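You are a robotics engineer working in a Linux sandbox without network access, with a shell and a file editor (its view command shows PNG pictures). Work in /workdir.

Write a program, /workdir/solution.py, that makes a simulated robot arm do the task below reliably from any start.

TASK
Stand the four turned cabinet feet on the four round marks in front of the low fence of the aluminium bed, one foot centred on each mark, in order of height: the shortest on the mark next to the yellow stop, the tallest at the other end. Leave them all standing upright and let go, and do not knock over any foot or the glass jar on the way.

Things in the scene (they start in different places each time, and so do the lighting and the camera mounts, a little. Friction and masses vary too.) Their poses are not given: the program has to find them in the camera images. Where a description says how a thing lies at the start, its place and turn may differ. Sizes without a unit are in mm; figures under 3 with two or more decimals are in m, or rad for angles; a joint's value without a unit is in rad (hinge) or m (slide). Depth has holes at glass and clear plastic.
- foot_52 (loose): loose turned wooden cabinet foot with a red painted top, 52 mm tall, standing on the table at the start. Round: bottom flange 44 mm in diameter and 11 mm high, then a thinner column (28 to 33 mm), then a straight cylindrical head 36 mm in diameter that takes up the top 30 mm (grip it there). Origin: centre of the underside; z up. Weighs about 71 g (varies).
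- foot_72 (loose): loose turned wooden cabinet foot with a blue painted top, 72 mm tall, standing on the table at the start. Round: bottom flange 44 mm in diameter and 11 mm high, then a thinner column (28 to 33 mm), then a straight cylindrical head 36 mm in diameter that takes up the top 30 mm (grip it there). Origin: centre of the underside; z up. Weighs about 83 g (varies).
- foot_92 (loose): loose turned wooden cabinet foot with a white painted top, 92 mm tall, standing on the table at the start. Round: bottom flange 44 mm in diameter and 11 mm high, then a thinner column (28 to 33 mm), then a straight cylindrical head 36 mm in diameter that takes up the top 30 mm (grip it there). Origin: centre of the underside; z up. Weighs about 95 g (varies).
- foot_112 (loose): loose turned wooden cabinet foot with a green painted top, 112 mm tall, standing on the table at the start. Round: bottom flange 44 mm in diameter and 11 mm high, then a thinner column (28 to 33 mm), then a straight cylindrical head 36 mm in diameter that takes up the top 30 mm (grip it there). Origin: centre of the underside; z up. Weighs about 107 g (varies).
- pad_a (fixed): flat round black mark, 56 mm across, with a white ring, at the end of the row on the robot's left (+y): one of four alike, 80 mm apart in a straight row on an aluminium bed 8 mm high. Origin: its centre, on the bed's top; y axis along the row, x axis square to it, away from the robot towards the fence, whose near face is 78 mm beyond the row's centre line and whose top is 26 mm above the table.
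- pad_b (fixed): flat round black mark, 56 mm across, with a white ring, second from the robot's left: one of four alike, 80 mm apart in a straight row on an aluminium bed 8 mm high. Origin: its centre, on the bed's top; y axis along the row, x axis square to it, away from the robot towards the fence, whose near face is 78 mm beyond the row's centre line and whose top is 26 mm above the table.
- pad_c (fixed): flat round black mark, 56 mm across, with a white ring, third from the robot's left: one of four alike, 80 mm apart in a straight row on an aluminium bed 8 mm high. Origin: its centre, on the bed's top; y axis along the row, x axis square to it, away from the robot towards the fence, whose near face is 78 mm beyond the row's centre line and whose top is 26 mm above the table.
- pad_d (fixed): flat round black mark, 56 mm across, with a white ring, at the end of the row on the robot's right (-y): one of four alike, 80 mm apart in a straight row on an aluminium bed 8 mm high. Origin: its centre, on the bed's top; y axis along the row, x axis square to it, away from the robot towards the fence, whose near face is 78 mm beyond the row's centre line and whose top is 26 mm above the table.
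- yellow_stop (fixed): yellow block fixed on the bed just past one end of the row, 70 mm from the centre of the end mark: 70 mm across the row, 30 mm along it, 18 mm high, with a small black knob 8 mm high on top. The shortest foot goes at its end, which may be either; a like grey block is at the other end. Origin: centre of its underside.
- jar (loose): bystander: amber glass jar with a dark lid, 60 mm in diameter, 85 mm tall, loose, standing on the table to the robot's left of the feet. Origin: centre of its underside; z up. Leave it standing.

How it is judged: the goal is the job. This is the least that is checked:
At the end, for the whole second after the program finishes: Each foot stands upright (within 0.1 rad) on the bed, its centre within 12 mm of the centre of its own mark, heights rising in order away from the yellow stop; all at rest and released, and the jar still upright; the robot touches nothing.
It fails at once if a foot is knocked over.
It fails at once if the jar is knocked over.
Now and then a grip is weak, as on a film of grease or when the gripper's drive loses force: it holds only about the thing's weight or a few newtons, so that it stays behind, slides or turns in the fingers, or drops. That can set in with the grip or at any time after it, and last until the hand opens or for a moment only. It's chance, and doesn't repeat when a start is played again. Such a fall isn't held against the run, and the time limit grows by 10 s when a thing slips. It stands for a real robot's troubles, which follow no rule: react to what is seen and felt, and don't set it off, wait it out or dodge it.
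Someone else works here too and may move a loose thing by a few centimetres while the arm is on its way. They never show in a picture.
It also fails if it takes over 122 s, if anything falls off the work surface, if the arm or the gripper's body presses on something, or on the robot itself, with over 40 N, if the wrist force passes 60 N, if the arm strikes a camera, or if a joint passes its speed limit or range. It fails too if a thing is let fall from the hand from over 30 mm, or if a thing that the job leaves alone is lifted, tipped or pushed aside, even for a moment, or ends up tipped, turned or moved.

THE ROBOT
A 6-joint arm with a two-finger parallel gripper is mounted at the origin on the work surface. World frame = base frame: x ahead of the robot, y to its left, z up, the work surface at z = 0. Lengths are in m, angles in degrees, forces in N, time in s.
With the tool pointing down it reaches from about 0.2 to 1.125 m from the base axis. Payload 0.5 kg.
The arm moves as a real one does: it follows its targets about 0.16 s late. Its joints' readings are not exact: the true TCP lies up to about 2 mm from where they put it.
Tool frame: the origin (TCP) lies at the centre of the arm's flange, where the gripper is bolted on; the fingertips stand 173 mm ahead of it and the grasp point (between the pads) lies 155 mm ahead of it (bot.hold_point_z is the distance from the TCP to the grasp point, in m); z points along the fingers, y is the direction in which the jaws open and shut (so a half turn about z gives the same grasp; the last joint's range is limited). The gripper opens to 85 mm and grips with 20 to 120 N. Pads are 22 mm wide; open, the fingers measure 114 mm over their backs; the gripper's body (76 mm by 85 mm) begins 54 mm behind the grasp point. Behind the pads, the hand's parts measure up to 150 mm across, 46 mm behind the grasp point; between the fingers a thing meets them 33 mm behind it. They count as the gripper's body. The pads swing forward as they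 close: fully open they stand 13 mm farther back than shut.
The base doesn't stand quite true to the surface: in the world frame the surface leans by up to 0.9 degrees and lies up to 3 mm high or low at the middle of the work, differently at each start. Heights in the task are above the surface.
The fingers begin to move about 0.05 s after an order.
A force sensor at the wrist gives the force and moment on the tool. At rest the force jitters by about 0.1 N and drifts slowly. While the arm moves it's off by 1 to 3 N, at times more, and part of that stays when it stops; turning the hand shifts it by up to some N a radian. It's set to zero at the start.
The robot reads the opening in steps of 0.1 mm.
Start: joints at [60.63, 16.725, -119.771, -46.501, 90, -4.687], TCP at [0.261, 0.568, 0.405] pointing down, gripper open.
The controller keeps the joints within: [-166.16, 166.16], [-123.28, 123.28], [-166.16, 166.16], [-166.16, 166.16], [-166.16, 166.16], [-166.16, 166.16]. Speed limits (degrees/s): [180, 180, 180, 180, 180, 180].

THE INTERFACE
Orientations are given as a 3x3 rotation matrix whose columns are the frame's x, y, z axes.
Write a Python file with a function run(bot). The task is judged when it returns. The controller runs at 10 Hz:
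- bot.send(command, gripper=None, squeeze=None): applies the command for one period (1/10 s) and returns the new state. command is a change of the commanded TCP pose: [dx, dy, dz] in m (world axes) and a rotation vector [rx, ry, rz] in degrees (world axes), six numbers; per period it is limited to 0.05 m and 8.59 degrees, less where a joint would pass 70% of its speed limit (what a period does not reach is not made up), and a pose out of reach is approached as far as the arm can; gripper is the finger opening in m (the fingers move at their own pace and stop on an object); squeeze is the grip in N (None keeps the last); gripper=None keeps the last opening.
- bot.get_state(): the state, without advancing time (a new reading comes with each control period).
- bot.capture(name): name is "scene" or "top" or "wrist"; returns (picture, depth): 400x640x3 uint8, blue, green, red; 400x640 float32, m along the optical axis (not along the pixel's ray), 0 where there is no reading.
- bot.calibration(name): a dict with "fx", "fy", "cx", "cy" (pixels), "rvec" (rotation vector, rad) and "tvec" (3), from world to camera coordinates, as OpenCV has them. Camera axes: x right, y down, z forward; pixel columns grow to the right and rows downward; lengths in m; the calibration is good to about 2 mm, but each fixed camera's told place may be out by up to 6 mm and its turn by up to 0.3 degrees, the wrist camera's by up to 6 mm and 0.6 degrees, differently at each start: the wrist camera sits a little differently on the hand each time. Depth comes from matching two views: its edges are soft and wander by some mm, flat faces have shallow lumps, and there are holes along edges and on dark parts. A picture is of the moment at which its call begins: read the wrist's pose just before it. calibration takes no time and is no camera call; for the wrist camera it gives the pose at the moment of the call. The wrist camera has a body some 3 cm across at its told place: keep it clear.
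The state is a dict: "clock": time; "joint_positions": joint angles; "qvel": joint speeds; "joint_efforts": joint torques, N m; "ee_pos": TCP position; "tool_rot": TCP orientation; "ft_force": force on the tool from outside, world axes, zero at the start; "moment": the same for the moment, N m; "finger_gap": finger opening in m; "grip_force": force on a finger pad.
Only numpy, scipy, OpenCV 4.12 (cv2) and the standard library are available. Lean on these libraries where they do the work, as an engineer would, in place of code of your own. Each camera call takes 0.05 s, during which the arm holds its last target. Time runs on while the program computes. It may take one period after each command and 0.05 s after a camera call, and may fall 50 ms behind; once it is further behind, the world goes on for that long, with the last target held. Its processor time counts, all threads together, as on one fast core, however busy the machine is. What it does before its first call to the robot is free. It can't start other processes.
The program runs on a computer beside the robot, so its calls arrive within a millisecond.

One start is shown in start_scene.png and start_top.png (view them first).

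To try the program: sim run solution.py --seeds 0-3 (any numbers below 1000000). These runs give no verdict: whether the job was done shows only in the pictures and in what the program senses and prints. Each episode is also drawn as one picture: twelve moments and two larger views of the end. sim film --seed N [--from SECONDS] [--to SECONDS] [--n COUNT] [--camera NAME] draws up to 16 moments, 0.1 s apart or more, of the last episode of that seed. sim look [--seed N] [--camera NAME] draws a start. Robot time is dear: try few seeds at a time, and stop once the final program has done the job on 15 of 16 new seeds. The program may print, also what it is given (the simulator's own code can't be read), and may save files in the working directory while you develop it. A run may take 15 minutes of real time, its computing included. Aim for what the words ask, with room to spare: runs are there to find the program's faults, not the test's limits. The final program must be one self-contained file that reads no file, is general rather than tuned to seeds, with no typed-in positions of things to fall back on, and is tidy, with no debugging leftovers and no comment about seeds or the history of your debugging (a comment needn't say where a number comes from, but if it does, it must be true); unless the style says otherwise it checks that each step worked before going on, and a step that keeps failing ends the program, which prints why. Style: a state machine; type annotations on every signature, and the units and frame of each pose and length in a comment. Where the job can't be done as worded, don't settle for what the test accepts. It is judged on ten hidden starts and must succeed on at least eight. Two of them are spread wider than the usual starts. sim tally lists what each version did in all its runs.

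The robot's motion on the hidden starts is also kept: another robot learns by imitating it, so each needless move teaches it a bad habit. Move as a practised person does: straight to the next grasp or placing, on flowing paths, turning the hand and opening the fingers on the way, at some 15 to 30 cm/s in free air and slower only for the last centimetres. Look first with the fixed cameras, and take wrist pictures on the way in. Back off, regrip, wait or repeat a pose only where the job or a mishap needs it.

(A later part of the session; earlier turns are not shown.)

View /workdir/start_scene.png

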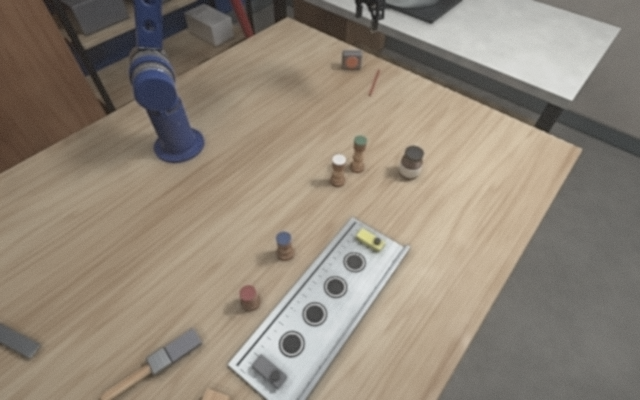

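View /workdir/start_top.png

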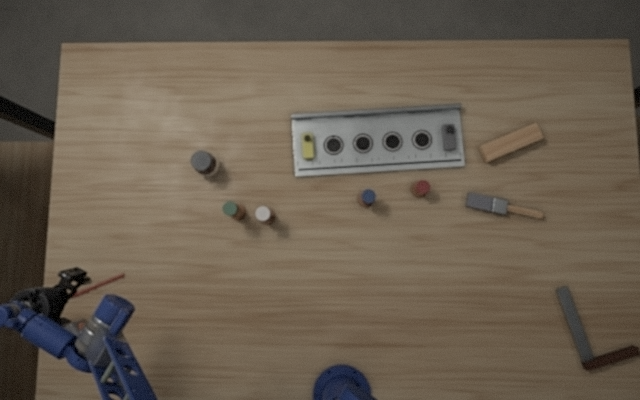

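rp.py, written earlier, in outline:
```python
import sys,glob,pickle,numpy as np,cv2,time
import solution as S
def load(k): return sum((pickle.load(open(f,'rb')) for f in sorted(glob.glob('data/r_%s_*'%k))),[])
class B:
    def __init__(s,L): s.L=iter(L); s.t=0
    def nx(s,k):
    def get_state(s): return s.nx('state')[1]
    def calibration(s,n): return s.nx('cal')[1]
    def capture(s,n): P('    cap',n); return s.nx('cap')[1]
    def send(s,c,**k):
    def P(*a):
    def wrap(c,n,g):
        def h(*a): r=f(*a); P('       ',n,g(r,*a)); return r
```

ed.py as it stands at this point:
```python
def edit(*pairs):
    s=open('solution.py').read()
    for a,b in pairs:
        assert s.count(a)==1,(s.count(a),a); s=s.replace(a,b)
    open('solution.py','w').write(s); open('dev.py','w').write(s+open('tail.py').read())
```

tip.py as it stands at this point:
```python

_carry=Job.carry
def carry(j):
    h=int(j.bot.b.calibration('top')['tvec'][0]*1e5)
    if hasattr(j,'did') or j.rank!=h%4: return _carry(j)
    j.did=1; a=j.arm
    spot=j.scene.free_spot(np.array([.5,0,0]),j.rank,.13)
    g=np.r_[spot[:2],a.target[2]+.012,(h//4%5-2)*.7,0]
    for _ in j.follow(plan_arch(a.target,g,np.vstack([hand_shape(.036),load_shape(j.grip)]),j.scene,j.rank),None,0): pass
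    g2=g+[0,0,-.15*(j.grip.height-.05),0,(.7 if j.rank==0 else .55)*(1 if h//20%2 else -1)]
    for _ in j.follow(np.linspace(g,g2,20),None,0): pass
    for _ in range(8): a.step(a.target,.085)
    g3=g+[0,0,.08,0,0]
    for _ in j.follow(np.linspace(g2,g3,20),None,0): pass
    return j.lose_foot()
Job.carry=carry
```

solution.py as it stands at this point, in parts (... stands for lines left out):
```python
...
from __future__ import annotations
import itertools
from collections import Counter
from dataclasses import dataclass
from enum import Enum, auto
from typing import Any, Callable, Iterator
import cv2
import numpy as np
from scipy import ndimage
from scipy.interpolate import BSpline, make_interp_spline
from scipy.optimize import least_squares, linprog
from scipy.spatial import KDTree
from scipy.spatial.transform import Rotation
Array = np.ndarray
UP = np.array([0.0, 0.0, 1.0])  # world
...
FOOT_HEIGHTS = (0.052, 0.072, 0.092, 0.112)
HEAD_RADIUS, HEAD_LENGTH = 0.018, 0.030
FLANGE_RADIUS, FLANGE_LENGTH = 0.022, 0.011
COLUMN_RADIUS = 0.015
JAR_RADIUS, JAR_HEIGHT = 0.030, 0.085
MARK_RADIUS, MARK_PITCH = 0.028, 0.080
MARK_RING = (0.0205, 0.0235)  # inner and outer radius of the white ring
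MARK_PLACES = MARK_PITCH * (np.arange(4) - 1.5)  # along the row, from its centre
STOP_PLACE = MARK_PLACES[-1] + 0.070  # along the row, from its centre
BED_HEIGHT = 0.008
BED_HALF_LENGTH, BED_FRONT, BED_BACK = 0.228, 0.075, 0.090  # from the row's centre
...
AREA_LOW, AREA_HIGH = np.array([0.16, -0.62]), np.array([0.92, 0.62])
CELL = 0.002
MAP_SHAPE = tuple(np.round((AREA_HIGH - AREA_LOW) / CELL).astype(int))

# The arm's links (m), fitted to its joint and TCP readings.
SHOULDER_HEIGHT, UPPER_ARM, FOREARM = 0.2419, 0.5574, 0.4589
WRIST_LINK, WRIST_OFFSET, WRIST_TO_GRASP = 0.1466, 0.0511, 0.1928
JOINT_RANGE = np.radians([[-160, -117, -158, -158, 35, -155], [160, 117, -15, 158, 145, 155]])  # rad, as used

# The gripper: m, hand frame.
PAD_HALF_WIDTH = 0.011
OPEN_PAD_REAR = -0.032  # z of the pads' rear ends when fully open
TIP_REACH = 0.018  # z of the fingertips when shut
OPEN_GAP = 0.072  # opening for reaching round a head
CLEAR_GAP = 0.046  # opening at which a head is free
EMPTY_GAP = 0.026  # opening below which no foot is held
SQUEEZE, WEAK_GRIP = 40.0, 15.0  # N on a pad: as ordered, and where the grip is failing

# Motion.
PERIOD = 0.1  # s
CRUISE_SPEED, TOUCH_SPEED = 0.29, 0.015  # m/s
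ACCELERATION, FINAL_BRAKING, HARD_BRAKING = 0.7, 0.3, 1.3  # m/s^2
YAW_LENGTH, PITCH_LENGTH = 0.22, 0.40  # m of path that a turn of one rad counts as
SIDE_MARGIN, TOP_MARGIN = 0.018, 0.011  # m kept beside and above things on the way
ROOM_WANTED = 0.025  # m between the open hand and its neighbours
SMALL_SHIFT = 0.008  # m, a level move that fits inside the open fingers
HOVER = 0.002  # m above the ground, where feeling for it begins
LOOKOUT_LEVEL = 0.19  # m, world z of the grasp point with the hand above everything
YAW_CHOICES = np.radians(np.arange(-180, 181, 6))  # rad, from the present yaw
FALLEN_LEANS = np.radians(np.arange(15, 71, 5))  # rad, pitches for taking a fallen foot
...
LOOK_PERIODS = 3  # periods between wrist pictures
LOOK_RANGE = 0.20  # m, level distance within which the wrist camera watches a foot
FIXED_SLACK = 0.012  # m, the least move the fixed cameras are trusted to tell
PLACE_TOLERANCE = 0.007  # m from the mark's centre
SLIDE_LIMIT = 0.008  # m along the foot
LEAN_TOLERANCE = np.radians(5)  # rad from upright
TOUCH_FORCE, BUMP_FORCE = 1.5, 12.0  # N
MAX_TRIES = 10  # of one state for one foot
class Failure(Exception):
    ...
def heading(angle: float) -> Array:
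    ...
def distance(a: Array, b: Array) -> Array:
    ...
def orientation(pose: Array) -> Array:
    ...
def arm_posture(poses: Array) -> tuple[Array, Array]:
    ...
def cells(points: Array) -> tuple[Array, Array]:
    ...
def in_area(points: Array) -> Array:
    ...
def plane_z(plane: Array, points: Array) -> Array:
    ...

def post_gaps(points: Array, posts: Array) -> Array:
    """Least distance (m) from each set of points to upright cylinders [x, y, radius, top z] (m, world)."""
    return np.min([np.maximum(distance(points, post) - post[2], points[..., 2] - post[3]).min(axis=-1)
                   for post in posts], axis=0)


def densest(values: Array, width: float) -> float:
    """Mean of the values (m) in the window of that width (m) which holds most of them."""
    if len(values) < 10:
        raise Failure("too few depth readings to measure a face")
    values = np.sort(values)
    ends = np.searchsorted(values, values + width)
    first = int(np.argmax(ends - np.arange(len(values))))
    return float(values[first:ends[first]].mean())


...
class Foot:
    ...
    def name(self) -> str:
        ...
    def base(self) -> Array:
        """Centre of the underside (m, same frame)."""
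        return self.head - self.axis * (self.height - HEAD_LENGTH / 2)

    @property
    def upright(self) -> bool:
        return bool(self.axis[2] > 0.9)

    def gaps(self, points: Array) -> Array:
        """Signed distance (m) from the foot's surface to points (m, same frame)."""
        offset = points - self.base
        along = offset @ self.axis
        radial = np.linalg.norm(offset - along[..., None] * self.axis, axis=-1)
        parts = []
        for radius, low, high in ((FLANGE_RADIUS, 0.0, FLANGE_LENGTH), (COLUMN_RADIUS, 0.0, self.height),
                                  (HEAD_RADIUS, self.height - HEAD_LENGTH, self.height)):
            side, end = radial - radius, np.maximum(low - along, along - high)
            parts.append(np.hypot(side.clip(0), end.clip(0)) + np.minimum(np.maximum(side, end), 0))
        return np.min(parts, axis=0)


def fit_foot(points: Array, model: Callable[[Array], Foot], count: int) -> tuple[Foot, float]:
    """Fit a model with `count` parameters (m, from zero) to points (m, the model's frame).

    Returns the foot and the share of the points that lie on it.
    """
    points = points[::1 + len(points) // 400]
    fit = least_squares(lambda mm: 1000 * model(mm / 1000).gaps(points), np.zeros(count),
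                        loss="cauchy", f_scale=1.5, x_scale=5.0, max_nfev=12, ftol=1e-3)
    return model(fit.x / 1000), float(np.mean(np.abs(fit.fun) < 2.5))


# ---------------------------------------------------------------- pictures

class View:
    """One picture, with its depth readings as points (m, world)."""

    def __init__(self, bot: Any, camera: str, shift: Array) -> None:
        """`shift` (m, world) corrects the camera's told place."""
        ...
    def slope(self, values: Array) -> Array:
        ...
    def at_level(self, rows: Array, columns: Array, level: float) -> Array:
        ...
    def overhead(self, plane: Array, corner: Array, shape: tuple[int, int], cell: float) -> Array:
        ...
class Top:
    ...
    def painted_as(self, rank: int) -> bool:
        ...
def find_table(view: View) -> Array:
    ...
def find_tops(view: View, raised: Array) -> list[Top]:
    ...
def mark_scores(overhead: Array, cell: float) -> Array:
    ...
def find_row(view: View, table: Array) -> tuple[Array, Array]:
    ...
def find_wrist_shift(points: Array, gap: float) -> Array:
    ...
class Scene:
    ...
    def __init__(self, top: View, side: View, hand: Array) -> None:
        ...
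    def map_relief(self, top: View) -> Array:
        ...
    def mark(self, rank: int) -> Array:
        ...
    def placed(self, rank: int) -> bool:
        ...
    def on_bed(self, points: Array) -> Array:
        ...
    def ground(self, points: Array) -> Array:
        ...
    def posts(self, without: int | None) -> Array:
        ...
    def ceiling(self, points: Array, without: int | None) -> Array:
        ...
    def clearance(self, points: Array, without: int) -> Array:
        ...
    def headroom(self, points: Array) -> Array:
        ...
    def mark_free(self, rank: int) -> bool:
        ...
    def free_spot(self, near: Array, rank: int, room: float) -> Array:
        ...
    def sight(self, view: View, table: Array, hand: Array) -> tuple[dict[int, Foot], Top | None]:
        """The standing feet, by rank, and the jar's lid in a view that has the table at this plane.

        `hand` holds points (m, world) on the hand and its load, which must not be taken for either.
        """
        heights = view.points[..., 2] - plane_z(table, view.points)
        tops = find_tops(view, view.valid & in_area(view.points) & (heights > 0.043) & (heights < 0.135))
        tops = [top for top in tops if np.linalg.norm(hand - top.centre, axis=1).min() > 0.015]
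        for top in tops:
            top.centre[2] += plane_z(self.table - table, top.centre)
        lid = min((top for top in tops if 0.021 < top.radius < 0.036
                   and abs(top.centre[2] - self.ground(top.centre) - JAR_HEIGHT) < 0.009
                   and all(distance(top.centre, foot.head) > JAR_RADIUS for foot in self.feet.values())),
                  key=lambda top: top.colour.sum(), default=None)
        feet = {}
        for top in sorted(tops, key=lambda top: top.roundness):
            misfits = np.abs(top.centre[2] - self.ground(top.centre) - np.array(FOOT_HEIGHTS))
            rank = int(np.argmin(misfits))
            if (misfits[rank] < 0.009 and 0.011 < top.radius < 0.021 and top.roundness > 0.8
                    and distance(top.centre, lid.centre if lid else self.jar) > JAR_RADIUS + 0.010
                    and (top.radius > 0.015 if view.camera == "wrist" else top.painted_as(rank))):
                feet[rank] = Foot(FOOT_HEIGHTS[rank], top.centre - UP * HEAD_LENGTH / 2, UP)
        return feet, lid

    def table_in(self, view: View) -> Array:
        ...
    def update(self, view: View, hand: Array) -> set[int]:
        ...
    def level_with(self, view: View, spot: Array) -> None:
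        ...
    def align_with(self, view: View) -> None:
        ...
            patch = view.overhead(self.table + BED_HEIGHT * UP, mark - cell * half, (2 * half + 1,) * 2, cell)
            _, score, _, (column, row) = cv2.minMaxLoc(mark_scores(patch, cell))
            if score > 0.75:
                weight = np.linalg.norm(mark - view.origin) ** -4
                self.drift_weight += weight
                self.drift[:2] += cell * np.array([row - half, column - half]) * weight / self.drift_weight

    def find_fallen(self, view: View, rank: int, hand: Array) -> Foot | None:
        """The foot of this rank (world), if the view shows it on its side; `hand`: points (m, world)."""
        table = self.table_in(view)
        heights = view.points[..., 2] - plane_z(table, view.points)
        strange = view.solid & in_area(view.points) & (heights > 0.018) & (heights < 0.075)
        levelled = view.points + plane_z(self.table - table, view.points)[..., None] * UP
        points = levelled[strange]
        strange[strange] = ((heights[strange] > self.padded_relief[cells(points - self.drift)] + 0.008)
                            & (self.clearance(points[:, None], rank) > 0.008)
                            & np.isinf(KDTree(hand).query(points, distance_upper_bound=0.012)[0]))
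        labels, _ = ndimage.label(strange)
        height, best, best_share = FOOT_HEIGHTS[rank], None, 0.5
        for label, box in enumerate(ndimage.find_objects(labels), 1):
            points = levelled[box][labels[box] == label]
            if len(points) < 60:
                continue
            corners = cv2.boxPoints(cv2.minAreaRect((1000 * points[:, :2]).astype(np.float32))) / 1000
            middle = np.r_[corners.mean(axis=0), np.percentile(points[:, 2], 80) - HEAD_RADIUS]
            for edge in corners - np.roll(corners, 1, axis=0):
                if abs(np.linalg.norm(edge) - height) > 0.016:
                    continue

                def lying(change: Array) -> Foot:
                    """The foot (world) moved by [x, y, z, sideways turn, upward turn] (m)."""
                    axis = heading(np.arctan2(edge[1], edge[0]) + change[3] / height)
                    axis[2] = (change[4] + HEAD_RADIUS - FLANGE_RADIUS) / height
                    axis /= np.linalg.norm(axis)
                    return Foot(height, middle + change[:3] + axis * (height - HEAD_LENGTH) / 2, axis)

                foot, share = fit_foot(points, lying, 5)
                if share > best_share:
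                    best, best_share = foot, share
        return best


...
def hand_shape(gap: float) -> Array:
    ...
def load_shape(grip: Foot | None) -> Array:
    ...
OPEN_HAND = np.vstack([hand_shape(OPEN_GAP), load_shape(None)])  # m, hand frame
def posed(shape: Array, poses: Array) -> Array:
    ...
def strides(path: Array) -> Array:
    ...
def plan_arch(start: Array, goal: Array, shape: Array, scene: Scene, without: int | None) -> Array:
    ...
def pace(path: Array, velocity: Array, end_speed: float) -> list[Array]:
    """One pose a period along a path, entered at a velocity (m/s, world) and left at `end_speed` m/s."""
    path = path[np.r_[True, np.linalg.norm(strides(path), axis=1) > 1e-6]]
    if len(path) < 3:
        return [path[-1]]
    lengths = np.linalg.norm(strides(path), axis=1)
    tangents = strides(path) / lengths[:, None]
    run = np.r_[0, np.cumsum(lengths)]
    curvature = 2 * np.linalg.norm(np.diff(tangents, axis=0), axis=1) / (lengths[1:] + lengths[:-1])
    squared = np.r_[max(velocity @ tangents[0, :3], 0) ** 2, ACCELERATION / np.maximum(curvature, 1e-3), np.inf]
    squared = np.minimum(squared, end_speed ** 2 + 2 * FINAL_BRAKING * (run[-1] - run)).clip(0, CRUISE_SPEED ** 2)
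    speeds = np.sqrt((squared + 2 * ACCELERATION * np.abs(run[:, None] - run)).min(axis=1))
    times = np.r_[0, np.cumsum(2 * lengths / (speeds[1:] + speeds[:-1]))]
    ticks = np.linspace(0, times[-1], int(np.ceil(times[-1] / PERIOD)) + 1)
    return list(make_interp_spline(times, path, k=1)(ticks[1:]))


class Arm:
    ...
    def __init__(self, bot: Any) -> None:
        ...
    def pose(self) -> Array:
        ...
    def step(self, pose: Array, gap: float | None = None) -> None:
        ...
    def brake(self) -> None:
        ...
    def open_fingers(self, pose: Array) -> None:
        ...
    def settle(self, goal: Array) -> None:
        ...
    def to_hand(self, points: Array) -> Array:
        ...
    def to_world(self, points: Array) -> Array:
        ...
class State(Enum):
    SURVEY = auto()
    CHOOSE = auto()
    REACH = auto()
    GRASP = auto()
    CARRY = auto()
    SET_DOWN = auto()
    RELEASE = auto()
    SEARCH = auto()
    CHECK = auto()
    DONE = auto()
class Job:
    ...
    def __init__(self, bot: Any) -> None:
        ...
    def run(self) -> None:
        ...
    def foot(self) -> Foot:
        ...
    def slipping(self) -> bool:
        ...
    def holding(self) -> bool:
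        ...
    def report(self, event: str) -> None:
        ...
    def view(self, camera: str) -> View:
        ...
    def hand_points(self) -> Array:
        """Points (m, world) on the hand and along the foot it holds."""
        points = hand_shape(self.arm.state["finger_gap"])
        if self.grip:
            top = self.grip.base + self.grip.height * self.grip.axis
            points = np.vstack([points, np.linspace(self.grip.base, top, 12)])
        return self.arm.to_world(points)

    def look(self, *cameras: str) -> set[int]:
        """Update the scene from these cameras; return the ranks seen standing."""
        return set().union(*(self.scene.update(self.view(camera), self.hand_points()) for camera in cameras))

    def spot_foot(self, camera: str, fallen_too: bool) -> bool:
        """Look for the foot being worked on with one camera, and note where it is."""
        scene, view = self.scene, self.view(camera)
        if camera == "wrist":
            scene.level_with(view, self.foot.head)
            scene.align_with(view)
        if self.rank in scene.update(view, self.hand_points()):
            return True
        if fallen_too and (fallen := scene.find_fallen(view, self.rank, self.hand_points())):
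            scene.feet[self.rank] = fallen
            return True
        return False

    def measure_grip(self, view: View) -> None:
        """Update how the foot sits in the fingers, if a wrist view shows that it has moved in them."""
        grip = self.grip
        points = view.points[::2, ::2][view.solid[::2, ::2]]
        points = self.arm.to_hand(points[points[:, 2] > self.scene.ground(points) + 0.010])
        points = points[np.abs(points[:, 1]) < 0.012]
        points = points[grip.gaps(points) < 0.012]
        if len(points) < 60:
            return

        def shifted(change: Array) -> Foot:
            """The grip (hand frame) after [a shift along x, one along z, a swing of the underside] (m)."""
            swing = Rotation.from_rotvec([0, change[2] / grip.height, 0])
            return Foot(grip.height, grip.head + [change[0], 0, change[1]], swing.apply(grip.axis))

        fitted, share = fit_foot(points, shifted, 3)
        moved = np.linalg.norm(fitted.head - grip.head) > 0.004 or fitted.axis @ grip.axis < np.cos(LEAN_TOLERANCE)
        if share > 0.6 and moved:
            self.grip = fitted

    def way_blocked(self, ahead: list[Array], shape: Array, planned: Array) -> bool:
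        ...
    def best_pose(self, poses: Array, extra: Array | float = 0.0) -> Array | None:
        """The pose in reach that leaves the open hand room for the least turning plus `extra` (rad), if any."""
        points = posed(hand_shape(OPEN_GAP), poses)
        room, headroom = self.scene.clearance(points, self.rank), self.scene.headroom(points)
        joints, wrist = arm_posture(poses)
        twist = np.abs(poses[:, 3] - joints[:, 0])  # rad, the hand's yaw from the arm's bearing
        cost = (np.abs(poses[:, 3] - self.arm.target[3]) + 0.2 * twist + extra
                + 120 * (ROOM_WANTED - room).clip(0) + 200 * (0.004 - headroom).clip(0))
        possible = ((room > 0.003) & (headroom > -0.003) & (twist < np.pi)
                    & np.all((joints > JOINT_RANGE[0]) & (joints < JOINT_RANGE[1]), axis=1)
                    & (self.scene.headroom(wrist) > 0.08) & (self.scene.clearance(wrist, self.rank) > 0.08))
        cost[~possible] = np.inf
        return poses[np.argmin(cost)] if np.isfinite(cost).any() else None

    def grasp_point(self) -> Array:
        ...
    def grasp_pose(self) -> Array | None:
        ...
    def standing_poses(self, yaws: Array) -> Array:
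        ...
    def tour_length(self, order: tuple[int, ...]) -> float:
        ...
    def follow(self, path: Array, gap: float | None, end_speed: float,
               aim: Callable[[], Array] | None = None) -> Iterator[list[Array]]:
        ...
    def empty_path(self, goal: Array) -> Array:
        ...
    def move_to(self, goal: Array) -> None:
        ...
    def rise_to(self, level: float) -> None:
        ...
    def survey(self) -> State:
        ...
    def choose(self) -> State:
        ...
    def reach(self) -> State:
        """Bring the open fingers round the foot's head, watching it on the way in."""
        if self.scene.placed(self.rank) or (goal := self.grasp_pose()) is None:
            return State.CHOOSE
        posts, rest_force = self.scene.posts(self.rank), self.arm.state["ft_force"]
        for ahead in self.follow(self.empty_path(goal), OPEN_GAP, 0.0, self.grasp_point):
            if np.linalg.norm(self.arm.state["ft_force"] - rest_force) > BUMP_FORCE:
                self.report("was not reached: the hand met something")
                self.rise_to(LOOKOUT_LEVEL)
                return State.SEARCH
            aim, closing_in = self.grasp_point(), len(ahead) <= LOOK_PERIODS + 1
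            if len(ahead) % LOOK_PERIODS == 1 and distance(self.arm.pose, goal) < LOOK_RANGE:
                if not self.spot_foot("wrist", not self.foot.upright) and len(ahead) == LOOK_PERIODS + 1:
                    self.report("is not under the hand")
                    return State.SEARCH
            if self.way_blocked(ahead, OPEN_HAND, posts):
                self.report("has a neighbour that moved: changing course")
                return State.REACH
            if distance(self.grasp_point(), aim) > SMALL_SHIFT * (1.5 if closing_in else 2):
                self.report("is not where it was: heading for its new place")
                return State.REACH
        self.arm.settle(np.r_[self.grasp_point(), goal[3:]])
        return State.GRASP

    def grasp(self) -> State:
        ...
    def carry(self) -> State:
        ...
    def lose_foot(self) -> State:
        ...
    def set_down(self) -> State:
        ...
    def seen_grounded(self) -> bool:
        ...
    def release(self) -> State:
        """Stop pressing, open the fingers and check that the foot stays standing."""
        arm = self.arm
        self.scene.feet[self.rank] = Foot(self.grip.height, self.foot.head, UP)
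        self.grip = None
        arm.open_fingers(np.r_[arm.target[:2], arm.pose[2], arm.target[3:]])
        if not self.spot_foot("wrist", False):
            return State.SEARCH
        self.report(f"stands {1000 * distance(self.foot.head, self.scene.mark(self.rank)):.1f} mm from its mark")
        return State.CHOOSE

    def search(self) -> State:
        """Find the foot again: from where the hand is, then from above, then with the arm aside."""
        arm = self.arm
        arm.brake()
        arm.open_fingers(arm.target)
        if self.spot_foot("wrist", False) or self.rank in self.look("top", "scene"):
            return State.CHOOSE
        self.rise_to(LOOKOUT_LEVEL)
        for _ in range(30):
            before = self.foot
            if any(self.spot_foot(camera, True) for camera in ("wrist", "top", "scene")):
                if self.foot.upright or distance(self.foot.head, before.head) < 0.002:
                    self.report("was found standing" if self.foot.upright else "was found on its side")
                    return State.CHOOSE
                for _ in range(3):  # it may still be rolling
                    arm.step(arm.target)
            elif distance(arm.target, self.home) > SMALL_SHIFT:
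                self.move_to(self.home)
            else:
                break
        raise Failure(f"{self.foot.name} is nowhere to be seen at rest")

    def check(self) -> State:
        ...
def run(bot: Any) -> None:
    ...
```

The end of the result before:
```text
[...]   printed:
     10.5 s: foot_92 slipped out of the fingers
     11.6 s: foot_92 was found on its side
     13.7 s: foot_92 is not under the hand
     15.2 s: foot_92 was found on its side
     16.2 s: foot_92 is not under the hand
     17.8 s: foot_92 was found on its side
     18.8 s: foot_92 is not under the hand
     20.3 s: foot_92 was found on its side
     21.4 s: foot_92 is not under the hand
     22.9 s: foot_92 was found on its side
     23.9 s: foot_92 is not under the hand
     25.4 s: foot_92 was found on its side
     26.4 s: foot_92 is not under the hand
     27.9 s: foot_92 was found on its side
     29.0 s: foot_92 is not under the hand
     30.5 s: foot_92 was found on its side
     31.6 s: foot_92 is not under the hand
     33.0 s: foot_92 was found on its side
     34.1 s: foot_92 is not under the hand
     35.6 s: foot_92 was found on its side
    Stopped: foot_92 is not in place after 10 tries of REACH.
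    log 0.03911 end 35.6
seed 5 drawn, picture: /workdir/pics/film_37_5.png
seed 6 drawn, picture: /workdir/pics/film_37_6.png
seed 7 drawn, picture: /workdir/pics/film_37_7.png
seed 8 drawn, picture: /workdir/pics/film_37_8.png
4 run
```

```bash
cd /workdir; cat > fr.py <<'E'
from rp import *
ims=[]
for a in sys.argv[1:]:
    k,T=a.split(':'); T=list(map(float,T.split(','))); t=0
    for e in load(k):
        if e[0] in('state','send'): s=e[1]; t=s['clock']
        if e[0]=='cap' and e[2]=='wrist' and T and t>T[0]-.1:
            T.pop(0); im=e[1][0].copy(); im[e[1][1]==0]=(255,0,255)
            cv2.putText(im,'%s %.2f p%.0f %s'%(k,t,np.degrees(np.arcsin(-s['tool_rot'][2,0])),1e3*(s['ee_pos']+.1547*s['tool_rot'][:,2])),(5,20),0,.6,(0,255,255),2); ims.append(im)
if len(ims)%2: ims.append(ims[0]*0)
cv2.imwrite('a.png',np.vstack([np.hstack(ims[i:i+2]) for i in range(0,len(ims),2)]))
E
python3 fr.py 0.06758:24.7,25.1 0.03911:13.3,13.7 0.06947:26.3,31.4 0.08323:19.4,20.2; python3 rp.py 0.08323 16 22|grep -v -e align_w -e level_w -e 'cap '
```

View /workdir/a.png

```text
  6.8 s: foot_72 stands 2.3 mm from its mark
 10.3 s: foot_92 is slipping in the fingers
 11.1 s: foot_92 slipped out of the fingers
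 12.8 s: foot_92 was found on its side
16.05 [492.2   9.1  24.8] cmd [ 0.  0. -0.] F [-2.8  1.4 -1.1] gap 72.0 0.0
== ('grasp', 2)
16.15 [492.2   9.4  23.7] cmd [0. 0. 0.] F [-2.6  1.  -1.1] gap 66.2 0.0
        sight 0:[ 528.1 -166.    37. ] 1:[680.8 -32.7  63.1] 3:[ 420.4 -164.8   97.4] jar [383.5 477.6  78.3]
        sight 0:[ 528.5 -165.5   35.1] 1:[682.1 -31.3  62.4] 3:[ 420.9 -165.3   97.1] jar [389.2 469.5  79.8]
16.35 [492.2   9.5  23.5] cmd [0. 0. 0.] F [-2.7 -0.7 -0.6] gap 36.4 0.4
16.45 [492.3   9.5  23.7] cmd [0. 0. 0.] F [-2.7  1.  -0.7] gap 34.7 41.6
== ('carry', 2)
16.55 [492.3   9.5  23.7] cmd [0.  0.  3.5] F [-2.8  1.  -0.5] gap 34.7 41.6
16.65 [492.4   9.5  23.7] cmd [0.  0.  8.9] F [-3.4  0.9 -1.6] gap 34.7 41.6
16.75 [493.1   9.4  27.5] cmd [ 2.4 -0.1  7.2] F [-3.   0.9 -2.7] gap 34.7 41.6
        fit_foot (array([-4.3,  0. ,  6.1]), array([-48.3,   0. , -30.8]), 1.0, 960)
        sight 
16.90 [493.7   9.3  38.1] cmd [ 7.3 -0.3  8.4] F [-2.9  1.4 -1.7] gap 34.7 41.6
17.00 [495.8   9.7  42.7] cmd [11.8 -0.3  9.5] F [-2.6  1.1 -2.5] gap 34.7 41.5
17.10 [498.1  10.8  47.6] cmd [16.1 -0.  10.2] F [-3.8  0.3 -2.2] gap 34.7 41.5
        fit_foot (array([-4.2,  0. ,  6.1]), array([-48.3,   0. , -30.8]), 1.0, 962)
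        sight 
17.25 [505.8  12.7  56. ] cmd [17.4  0.5  9.1] F [-3.1  0.4 -1.5] gap 34.7 41.5
        sight 0:[ 528.9 -165.5   36. ] 1:[682.3 -31.8  63.2] 3:[ 421.3 -165.6   97.6] jar [389.5 469.4  79.1]
17.40 [513.7  14.6  61.3] cmd [17.8  1.1  7.8] F [-2.9  0.5 -0.8] gap 34.7 41.5
17.50 [519.   16.3  63. ] cmd [18.   1.7  6.8] F [-2.5  0.2 -1.3] gap 34.7 41.5
        fit_foot (array([-4.3,  0. ,  6.1]), array([-48.4,   0. , -30.7]), 1.0, 959)
        sight 
17.65 [529.6  18.7  69.1] cmd [18.2  2.3  5.8] F [-1.8  0.5 -0.9] gap 34.7 41.5
17.75 [534.8  20.1  70.6] cmd [18.2  3.   4.9] F [-1.7  0.1 -0.4] gap 34.7 41.5
17.85 [542.4  21.8  73.4] cmd [18.2  3.6  4. ] F [-2.3  0.1 -0.7] gap 34.7 41.5
        fit_foot (array([-4.3,  0. ,  6.1]), array([-48.3,   0. , -30.8]), 1.0, 953)
        sight 0:[602.1  31.4  41.4]
 17.9 s: foot_92 has a neighbour that moved: changing course
        carry [683.4  48.8   6.5]
== ('carry', 2)
18.00 [553.7  24.2  79.6] cmd [0.  0.  6.6] F [-0.6  0.1 -1.1] gap 34.7 41.5
        sight 0:[ 529.  -166.3   36.6] 1:[682.  -30.4  61.5] 3:[ 420.7 -165.5   96.9] jar [388.4 470.5  79.5]
18.15 [554.9  24.7  85.8] cmd [ 0.   0.  13.4] F [-1.8  0.  -1.7] gap 34.7 41.5
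18.25 [555.1  24.7  94.5] cmd [ 0.   0.  17.6] F [-1.   1.3 -2. ] gap 34.7 41.5
        fit_foot (array([-4.2,  0. ,  6.1]), array([-48.3,   0. , -30.8]), 1.0, 955)
        sight 
18.40 [556.3  24.6 114. ] cmd [ 0.   0.  11.7] F [-1.3  0.3 -0.8] gap 34.7 41.5
18.50 [556.9  24.7 124.4] cmd [2.6 2.  6.3] F [-1.   0.5 -0.9] gap 34.7 41.5
18.60 [557.8  25.7 132.6] cmd [7.4 5.5 4.4] F [-1.9  0.4 -0.5] gap 34.7 41.5
        fit_foot (array([-4.2,  0. ,  6.2]), array([-48.3,   0. , -30.7]), 1.0, 954)
        sight 0:[ 529.9 -165.7   37.2]
18.75 [560.7  29.9 139.7] cmd [11.7  8.5  2.1] F [-1.6  0.3  0.1] gap 34.7 41.5
18.85 [563.2  34.4 141.1] cmd [15.5 10.8 -0.3] F [-1.3  0.3 -0.3] gap 34.7 41.5
18.95 [568.4  41.  142.2] cmd [16.5 10.9 -2.4] F [-1.7  0.2 -0.5] gap 34.7 41.5
        fit_foot (array([-4.2,  0. ,  6.1]), array([-48.3,   0. , -30.8]), 1.0, 947)
        sight 0:[ 530.4 -165.6   37.1] 1:[682.3 -31.8  64.5]
19.10 [578.7  50.6 147.3] cmd [16.5 10.3 -3.9] F [-0.7  0.7  0.1] gap 34.7 41.5
19.20 [583.6  55.7 146.9] cmd [16.5  9.7 -5.2] F [-1.2  0.9  0. ] gap 34.7 41.5
19.30 [590.5  61.1 145.1] cmd [16.3  9.1 -6.3] F [0.2 1.2 0.4] gap 34.7 41.5
        fit_foot (array([-4.2,  0. ,  6. ]), array([-48.3,   0. , -30.8]), 1.0, 861)
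        sight 0:[ 530.9 -165.3   36.8] 1:[682.7 -31.   64.6]
19.45 [600.9  67.3 142.3] cmd [16.1  8.4 -7.1] F [-0.7  0.8  0. ] gap 35.6 8.5
 19.4 s: foot_92 is slipping in the fingers
        carry [683.3  48.8   6.9]
== ('carry', 2)
        fit_foot (array([-3.3,  0. ,  7.6]), array([-46.4,   0. , -33.5]), 1.0, 789)
19.60 [608.5  71.  139.2] cmd [ 2.3  1.  -1.4] F [ 0.7  1.2 -0.6] gap 34.6 43.5
        fit_foot (array([-1.9,  0. ,  9.8]), array([-44.7,   0. , -35.9]), 1.0, 750)
        sight 0:[ 532.  -164.9   36.6]
 19.6 s: foot_92 is slipping in the fingers
        carry [640.1  81.    6.6]
== ('carry', 2)
19.75 [610.8  71.9 137. ] cmd [ 2.2  0.5 -1. ] F [ 0.4  0.7 -0.6] gap 34.6 43.5
        sight 0:[ 528.8 -166.    36.7] 1:[682.1 -31.3  63. ] 3:[ 420.6 -165.4   97. ] jar [388.8 470.5  78.4]
19.90 [612.1  71.5 133.7] cmd [ 6.1  1.4 -2.7] F [ 0.2  0.3 -0.4] gap 34.6 43.5
20.00 [614.5  70.8 131.5] cmd [10.   2.5 -4.6] F [-0.2  1.3 -0.5] gap 34.6 43.5
        fit_foot (array([-1.8,  0. ,  9.8]), array([-44.7,   0. , -35.8]), 1.0, 720)
        sight 0:[ 532.9 -163.4   36.4]
20.15 [621.6  69.5 128.6] cmd [13.4  3.7 -6.6] F [ 0.6  1.  -0.2] gap 34.6 43.5
20.25 [627.5  68.  126.4] cmd [15.3  4.7 -8.4] F [0.2 1.7 0.8] gap 34.6 43.5
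20.35 [636.6  66.1 123.6] cmd [14.1  4.8 -8.6] F [0.8 1.1 0.5] gap 34.6 43.5
        fit_foot (array([-1.8,  0. ,  9.9]), array([-44.8,   0. , -35.8]), 0.99, 750)
        sight 1:[684.6 -29.9  64.4]
20.50 [649.7  63.9 119.3] cmd [12.1  4.5 -8.1] F [ 0.8  2.  -0.3] gap 34.6 43.5
        sight 0:[ 528.6 -165.6   36.3] 1:[682.2 -31.8  64. ] 3:[ 420.  -165.2   96.3] jar [393.9 471.1  81. ]
20.65 [658.8  61.9 116.1] cmd [10.2  4.1 -7.6] F [ 0.9  1.1 -0.5] gap 34.6 43.5
20.75 [664.8  60.4 114.1] cmd [ 8.4  3.6 -7. ] F [ 0.8  1.5 -1.1] gap 34.6 43.5
        fit_foot (array([-1.8,  0. ,  9.7]), array([-44.7,   0. , -35.9]), 1.0, 810)
        sight 
20.90 [673.7  58.9 110.7] cmd [ 6.9  3.  -6.2] F [ 0.8  1.3 -0.8] gap 34.6 43.5
21.00 [678.2  57.7 108.9] cmd [ 5.4  2.5 -5.5] F [ 0.9  1.9 -0.1] gap 34.6 43.5
21.10 [683.1  56.8 106.7] cmd [ 3.9  1.8 -4.8] F [ 1.3  2.3 -1.1] gap 34.6 43.5
        fit_foot (array([-1.9,  0. ,  9.7]), array([-44.7,   0. , -35.8]), 1.0, 782)
        sight 
21.25 [688.2  56.  103.2] cmd [ 1.3  0.6 -3.5] F [ 2.1  2.5 -0.6] gap 34.6 43.5
21.35 [689.6  55.7 101.1] cmd [-0.   0.  -5.4] F [ 1.7  2.  -0.6] gap 34.6 43.5
21.45 [689.7  55.5  97.4] cmd [-0.  -0.  -2.9] F [ 1.6  1.9 -0.3] gap 34.6 43.5
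        carry [683.3  48.8   7.2]
== ('set_down', 2)
21.55 [689.6  55.3  93.9] cmd [ 0.1 -0.3 -1.5] F [ 1.4  2.  -1. ] gap 34.6 43.5
21.65 [690.3  55.3  91.8] cmd [ 0.1 -0.2 -1.5] F [ 1.4  2.5 -1. ] gap 34.6 43.5
21.75 [690.8  55.4  90.3] cmd [-0.2 -0.3 -1.5] F [ 1.5  2.2 -0.5] gap 34.6 43.5
21.85 [691.3  55.4  89.1] cmd [-0.4 -0.3 -1.5] F [ 1.2  1.9 -0.5] gap 34.6 43.5
21.95 [691.9  55.3  88.8] cmd [-0.6 -0.3 -1.5] F [0.6 2.7 5.1] gap 34.6 43.9
== ('release', 2)
 26.6 s: foot_52 is slipping in the fingers
 27.3 s: foot_52 stands 156.8 mm from its mark
 30.8 s: foot_52 stands 2.6 mm from its mark
 37.5 s: foot_112 stands 1.8 mm from its mark
Done: all four feet stand on their marks.
```

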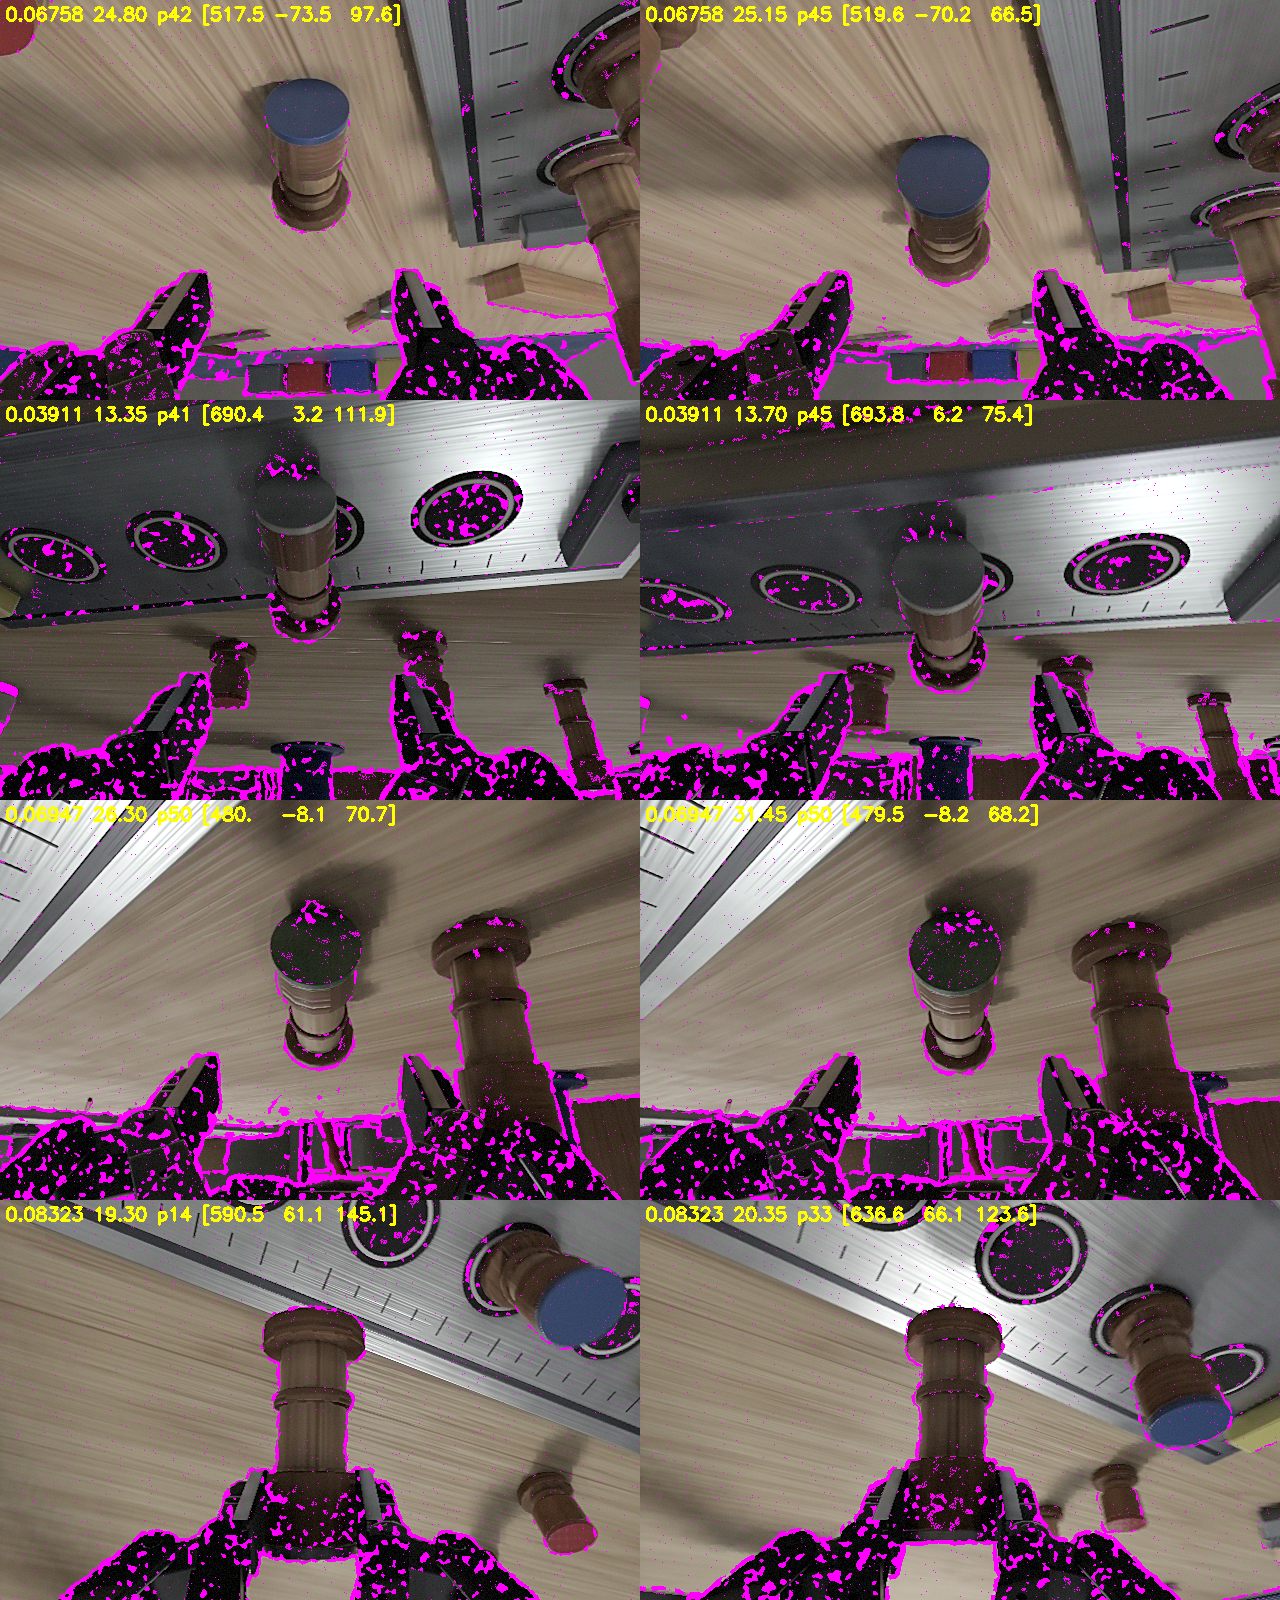

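```bash
cd /workdir; python3 - <<'E'
from ed import edit
s=open('solution.py').read()
def between(a,b): i=s.index(a); return s[i:s.index(b,i)]
edit(
("    def gaps(self",'''    def moved(self, change: Array) -> Foot:
        """A copy shifted by change[:3], its underside then swung by change[3:] (m, same frame)."""
        axis = self.axis * self.height - change[3:]
        return Foot(self.height, self.head + change[:3], axis / np.linalg.norm(axis))

    def gaps(self'''),
(between("def fit_foot(","# ---------------------------------------------------------------- pictures"),
'''def fit_foot(points: Array, guess: Foot, free: list[int]) -> tuple[Foot, float]:
    """Fit a foot to points (m, the guess's frame) by the `free` entries of Foot.moved's change.

    Returns the foot and the share of the points that lie on it.
    """
    points, basis = points[::1 + len(points) // 400], np.eye(6)[free] / 1000
    fit = least_squares(lambda mm: np.r_[1000 * guess.moved(mm @ basis).gaps(points), 0.05 * mm],
                        np.zeros(len(free)), loss="cauchy", f_scale=1.5, x_scale=5.0, max_nfev=12, ftol=1e-3)
    foot = guess.moved(fit.x @ basis)
    return foot, float(np.mean(np.abs(foot.gaps(points)) < 0.0025))


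'''),
(between("        def shifted(change","        moved = np.linalg.norm(fitted"),"        fitted, share = fit_foot(points, grip, [0, 2, 3, 5])  # the jaws leave no play along y\n"),
("            return\n\n        fitted","            return\n        fitted"),
("    def find_fallen(",'''    def track(self, view: View, rank: int, hand: Array) -> Foot | None:
        """The foot of this rank (world), if a wrist view shows it near its last place; `hand`: points (m, world)."""
        foot = self.feet[rank]
        points = view.points[::2, ::2][view.solid[::2, ::2]]
        points = points[points[:, 2] > self.ground(points) + 0.010]
        points = points[foot.gaps(points) < 0.015]
        points = points[apart(points, hand)]
        if len(points) < 60:
            return None
        fitted, share = fit_foot(points, foot, [0, 1, 2] if foot.upright else [0, 1, 2, 3, 4])
        return fitted if share > 0.8 and abs(fitted.head[2] - foot.head[2]) < 0.006 else None

    def find_fallen('''),
("np.isinf(KDTree(hand).query(points, distance_upper_bound=0.012)[0]))","apart(points, hand))"),
("def densest(",'''def apart(points: Array, hand: Array) -> Array:
    """Which points (m, world) are not on the hand, given as points (m, world) that outline it."""
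    return np.isinf(KDTree(hand).query(points, distance_upper_bound=0.014)[0])


def densest('''),
("if np.linalg.norm(hand - top.centre, axis=1).min() > 0.015]","if apart(top.centre, hand)]"),
("        height, best, best_share = FOOT_HEIGHTS[rank], None, 0.5\n","        height, best, most = FOOT_HEIGHTS[rank], None, 0.0\n"),
(between("\n                def lying(","        return best\n"),
'''                axis = heading(np.arctan2(edge[1], edge[0]))
                guess = Foot(height, middle + axis * (height - HEAD_LENGTH) / 2, axis)
                guess = guess.moved(np.r_[np.zeros(3), (FLANGE_RADIUS - HEAD_RADIUS) * UP])
                foot, share = fit_foot(points, guess, list(range(6)))
                support = np.exp(-(foot.gaps(points) / 0.002) ** 2).sum()
                if share > 0.5 and support > most:
                    best, most = foot, support
'''),
(between("        if fallen_too and (fallen","    def measure_grip"),
'''        found = scene.find_fallen(view, self.rank, self.hand_points()) if anywhere else None
        if not found and camera == "wrist":
            found = scene.track(view, self.rank, self.hand_points())
        if found:
            scene.feet[self.rank] = found
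        return found is not None

'''),
('''fallen_too: bool) -> bool:
        """Look for the foot being worked on with one camera, and note where it is."""''','''anywhere: bool = False) -> bool:
        """Look for the foot being worked on and note where it is; `anywhere`: even newly fallen."""'''),
('self.spot_foot("wrist", not self.foot.upright)','self.spot_foot("wrist")'),
('not self.spot_foot("wrist", False)','not self.spot_foot("wrist")'),
('self.spot_foot("wrist", False) or','self.spot_foot("wrist") or'),
("self.spot_foot(camera, True)","self.spot_foot(camera, anywhere=True)"),
(between("            top = self.grip.base +","        return self.arm.to_world(points)"),
'''            rim, lengths = load_shape(self.grip), np.linspace(0, self.grip.height, 8)
            points = np.vstack([points, *(np.vstack([rim, self.grip.base]) + s * self.grip.axis for s in lengths)])
'''),
("on the hand and along the foot","on the hand and on the foot"),
)
E
cat dev.py tip.py > dev_tip.py; rm data/r_*; sim run dev_tip.py --seeds 5,7,8,16 | grep -v drawn
```

```text
seed 5: ran (41.43 s, 0.07 s of it while the program computed)
  peaks (forces smoothed over 0.04 s; joint_speed as a share of its limit): {'wrist_N': 10.77, 'joint_speed': 0.44}
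  printed:
      6.2 s: foot_52 stands 2.1 mm from its mark
     13.2 s: foot_72 stands 1.1 mm from its mark
     22.9 s: foot_112 slipped out of the fingers
     23.7 s: foot_112 was found on its side
     32.1 s: foot_112 stands 0.6 mm from its mark
     38.9 s: foot_92 stands 1.3 mm from its mark
    Done: all four feet stand on their marks.
    log 0.06947 end 40.0
seed 7: ran (40.59 s, 0.09 s of it while the program computed)
  peaks (forces smoothed over 0.04 s; joint_speed as a share of its limit): {'wrist_N': 7.37, 'joint_speed': 0.27}
  printed:
      7.2 s: foot_112 stands 2.0 mm from its mark
     13.2 s: foot_92 stands 2.1 mm from its mark
     21.6 s: foot_72 slipped out of the fingers
     22.9 s: foot_72 was found on its side
     31.4 s: foot_72 stands 0.6 mm from its mark
     37.8 s: foot_52 stands 2.1 mm from its mark
    Done: all four feet stand on their marks.
    log 0.06758 end 39.2
seed 8: ran (40.13 s, 0.08 s of it while the program computed)
  peaks (forces smoothed over 0.04 s; joint_speed as a share of its limit): {'wrist_N': 8.62, 'joint_speed': 0.38}; upsets: ['foot_52 was moved 16 mm at 4.6 s']
  printed:
     10.5 s: foot_92 slipped out of the fingers
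     11.6 s: foot_92 was found on its side
     19.0 s: foot_92 stands 2.0 mm from its mark
     26.2 s: foot_112 stands 2.1 mm from its mark
     31.9 s: foot_72 stands 1.3 mm from its mark
     36.6 s: foot_52 is slipping in the fingers
     37.0 s: foot_52 stands 1.7 mm from its mark
    Done: all four feet stand on their marks.
    log 0.03911 end 38.8
seed 16: ran (32.02 s, 0.12 s of it while the program computed)
  peaks (forces smoothed over 0.04 s; joint_speed as a share of its limit): {'wrist_N': 8.22, 'joint_speed': 0.45}; upsets: ['foot_52 was moved 20 mm at 2.0 s']
  printed:
      6.5 s: foot_72 stands 2.3 mm from its mark
     11.8 s: foot_52 stands 2.6 mm from its mark
     18.1 s: foot_92 stands 1.6 mm from its mark
     27.6 s: foot_112 slipped out of the fingers
     28.1 s: foot_112 was found on its side
    Stopped: there is no room to stand foot_112 down.
    log 0.08672 end 30.6
4 run
```

View /workdir/pics/film_41_16.png

```bash
cd /workdir; python3 rp.py 0.08672 29.5 31 v|grep -v -e align_w -e level_w -e 'cap '; cat > t6.py <<'E'
import rp; from rp import *
rp.P=lambda *a:None; S.print=rp.P
j=S.Job(B(load('0.08672')))
try: j.run()
except S.Failure: pass
P=j.standing_poses(j.arm.target[3]+S.YAW_CHOICES)[::5]; pts=S.posed(S.hand_shape(.072),P); q,w=S.arm_posture(P)
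print(j.spot*1e3,j.grip); print(np.c_[np.degrees(P[:,3:]),np.degrees(q),1e3*np.c_[j.scene.clearance(pts,3),j.scene.headroom(pts),j.scene.headroom(w),j.scene.clearance(w,3)]])
E
python3 t6.py
```

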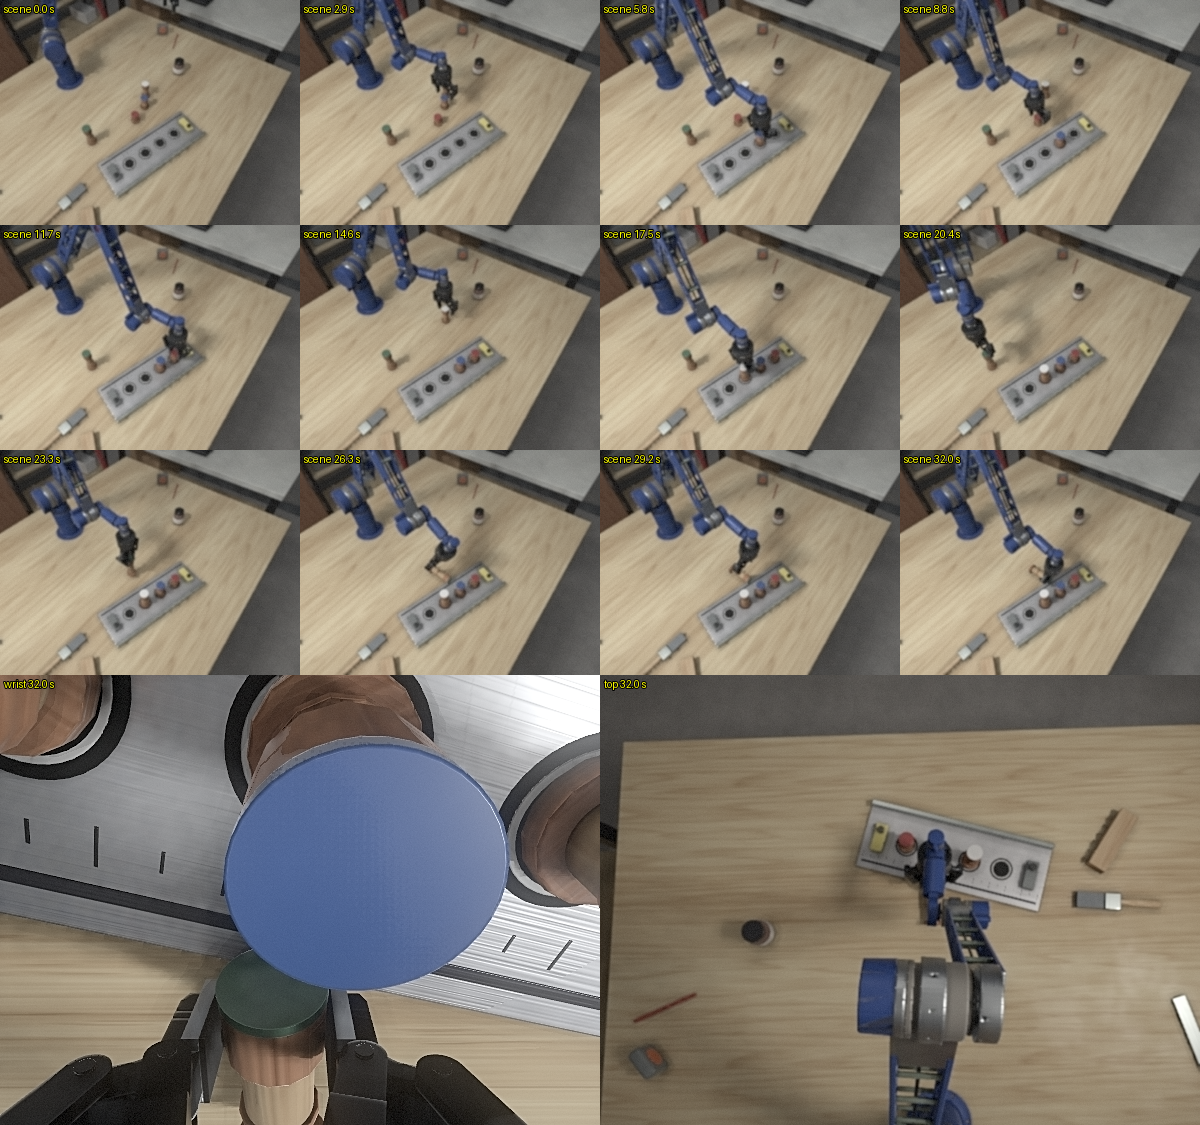

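```text
  6.5 s: foot_72 stands 2.3 mm from its mark
 11.8 s: foot_52 stands 2.6 mm from its mark
 18.1 s: foot_92 stands 1.6 mm from its mark
end ('send', 'state')
Traceback (most recent call last):
  File "/workdir/t6.py", line 4, in <module>
    try: j.run()
         ~~~~~^^
  File "/workdir/solution.py", line 767, in run
    state = steps[state]()
  File "/workdir/solution.py", line 1025, in carry
    view = self.view("wrist")
  File "/workdir/solution.py", line 792, in view
    self.arm.state = self.bot.get_state()
                     ~~~~~~~~~~~~~~~~~~^^
  File "/workdir/rp.py", line 12, in get_state
    def get_state(s): return s.nx('state')[1]
                             ~~~~^^^^^^^^^
  File "/workdir/rp.py", line 11, in nx
    assert e[0]==k,(e[0],k); return e
           ^^^^^^^
AssertionError: ('send', 'state')
```

```bash
cd /workdir; python3 - <<'E'
from ed import edit
edit(
("-158, 35, -155], [160, 117, -15, 158, 145, 155]]","-158, 18, -159], [160, 117, -15, 158, 162, 159]]"),
("        joints, wrist = arm_posture(poses)\n","""        joints, wrist = arm_posture(poses)
        passed = arm_posture(np.linspace(self.arm.target, poses, 7)[1:].reshape(-1, 5))[0].reshape(6, -1, 6)
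"""),
("np.all((joints > JOINT_RANGE[0]) & (joints < JOINT_RANGE[1]), axis=1)","np.all((passed > JOINT_RANGE[0]) & (passed < JOINT_RANGE[1]), axis=(0, 2))"),
("    speeds = np.sqrt(","""    joint_turns = np.abs(np.diff(np.unwrap(arm_posture(path)[0], axis=0), axis=0)).max(axis=1)  # rad
    squared[1:] = np.minimum(squared[1:], (JOINT_SPEED * lengths / joint_turns) ** 2)
    speeds = np.sqrt("""),
("ACCELERATION, FINAL_BRAKING, HARD","JOINT_SPEED = np.radians(100)  # rad/s\nACCELERATION, FINAL_BRAKING, HARD"),
)
E
sed -i 's/j.rank!=h%4/j.rank!=(3 if h==8671 or h==8672 else 0)/; s/(.7 if j.rank==0/(1.0 if j.rank==0/; s/\*(1 if h\/\/20%2 else -1)/*(-1 if j.rank==0 else 1 if h\/\/20%2 else -1)/; s/(h\/\/4%5-2)\*.7,0/(h\/\/4%5-2)*.7 if j.rank else (1.7 if h%2 else -1.9),0/' tip.py
cat dev.py tip.py > dev_tip.py; rm data/r_*; sim run dev_tip.py --seeds 16,17,18
```

```text
seed 16: ran (37.75 s, 0.1 s of it while the program computed)
  peaks (forces smoothed over 0.04 s; joint_speed as a share of its limit): {'wrist_N': 9.96, 'joint_speed': 0.45}; upsets: ['foot_52 was moved 20 mm at 2.0 s']
  printed:
      6.3 s: foot_72 stands 2.7 mm from its mark
     11.7 s: foot_52 stands 2.7 mm from its mark
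     17.9 s: foot_92 stands 1.4 mm from its mark
     27.4 s: foot_112 slipped out of the fingers
     27.9 s: foot_112 was found on its side
     35.2 s: foot_112 stands 2.4 mm from its mark
    Done: all four feet stand on their marks.
    log 0.08672 end 36.4
seed 17: ran (39.01 s, 0.06 s of it while the program computed)
  peaks (forces smoothed over 0.04 s; joint_speed as a share of its limit): {'wrist_N': 12.21, 'joint_speed': 0.39}
  printed:
      6.5 s: foot_112 stands 1.8 mm from its mark
     11.8 s: foot_92 stands 1.9 mm from its mark
     23.1 s: foot_52 slipped out of the fingers
     27.5 s: foot_52 stands 2.3 mm from its mark
     31.1 s: foot_72 is slipping in the fingers
     31.9 s: foot_72 stands 401.2 mm from its mark
     36.4 s: foot_72 stands 1.9 mm from its mark
    Done: all four feet stand on their marks.
    log 0.07995 end 37.6
seed 18: ran (44.93 s, 0.07 s of it while the program computed)
  peaks (forces smoothed over 0.04 s; joint_speed as a share of its limit): {'wrist_N': 5.49, 'joint_speed': 0.38}; upsets: ['foot_52 was moved 35 mm at 2.0 s']
  printed:
      2.3 s: foot_52 is not where it was: heading for its new place
     13.1 s: foot_52 slipped out of the fingers
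     14.5 s: foot_52 was found on its side
     22.4 s: foot_52 stands 0.9 mm from its mark
     29.5 s: foot_112 stands 2.8 mm from its mark
     35.5 s: foot_72 stands 2.0 mm from its mark
     42.4 s: foot_92 stands 1.8 mm from its mark
    Done: all four feet stand on their marks.
    log 0.06993 end 43.5
seed 16 drawn, picture: /workdir/pics/film_44_16.png
seed 17 drawn, picture: /workdir/pics/film_44_17.png
seed 18 drawn, picture: /workdir/pics/film_44_18.png
3 run
```

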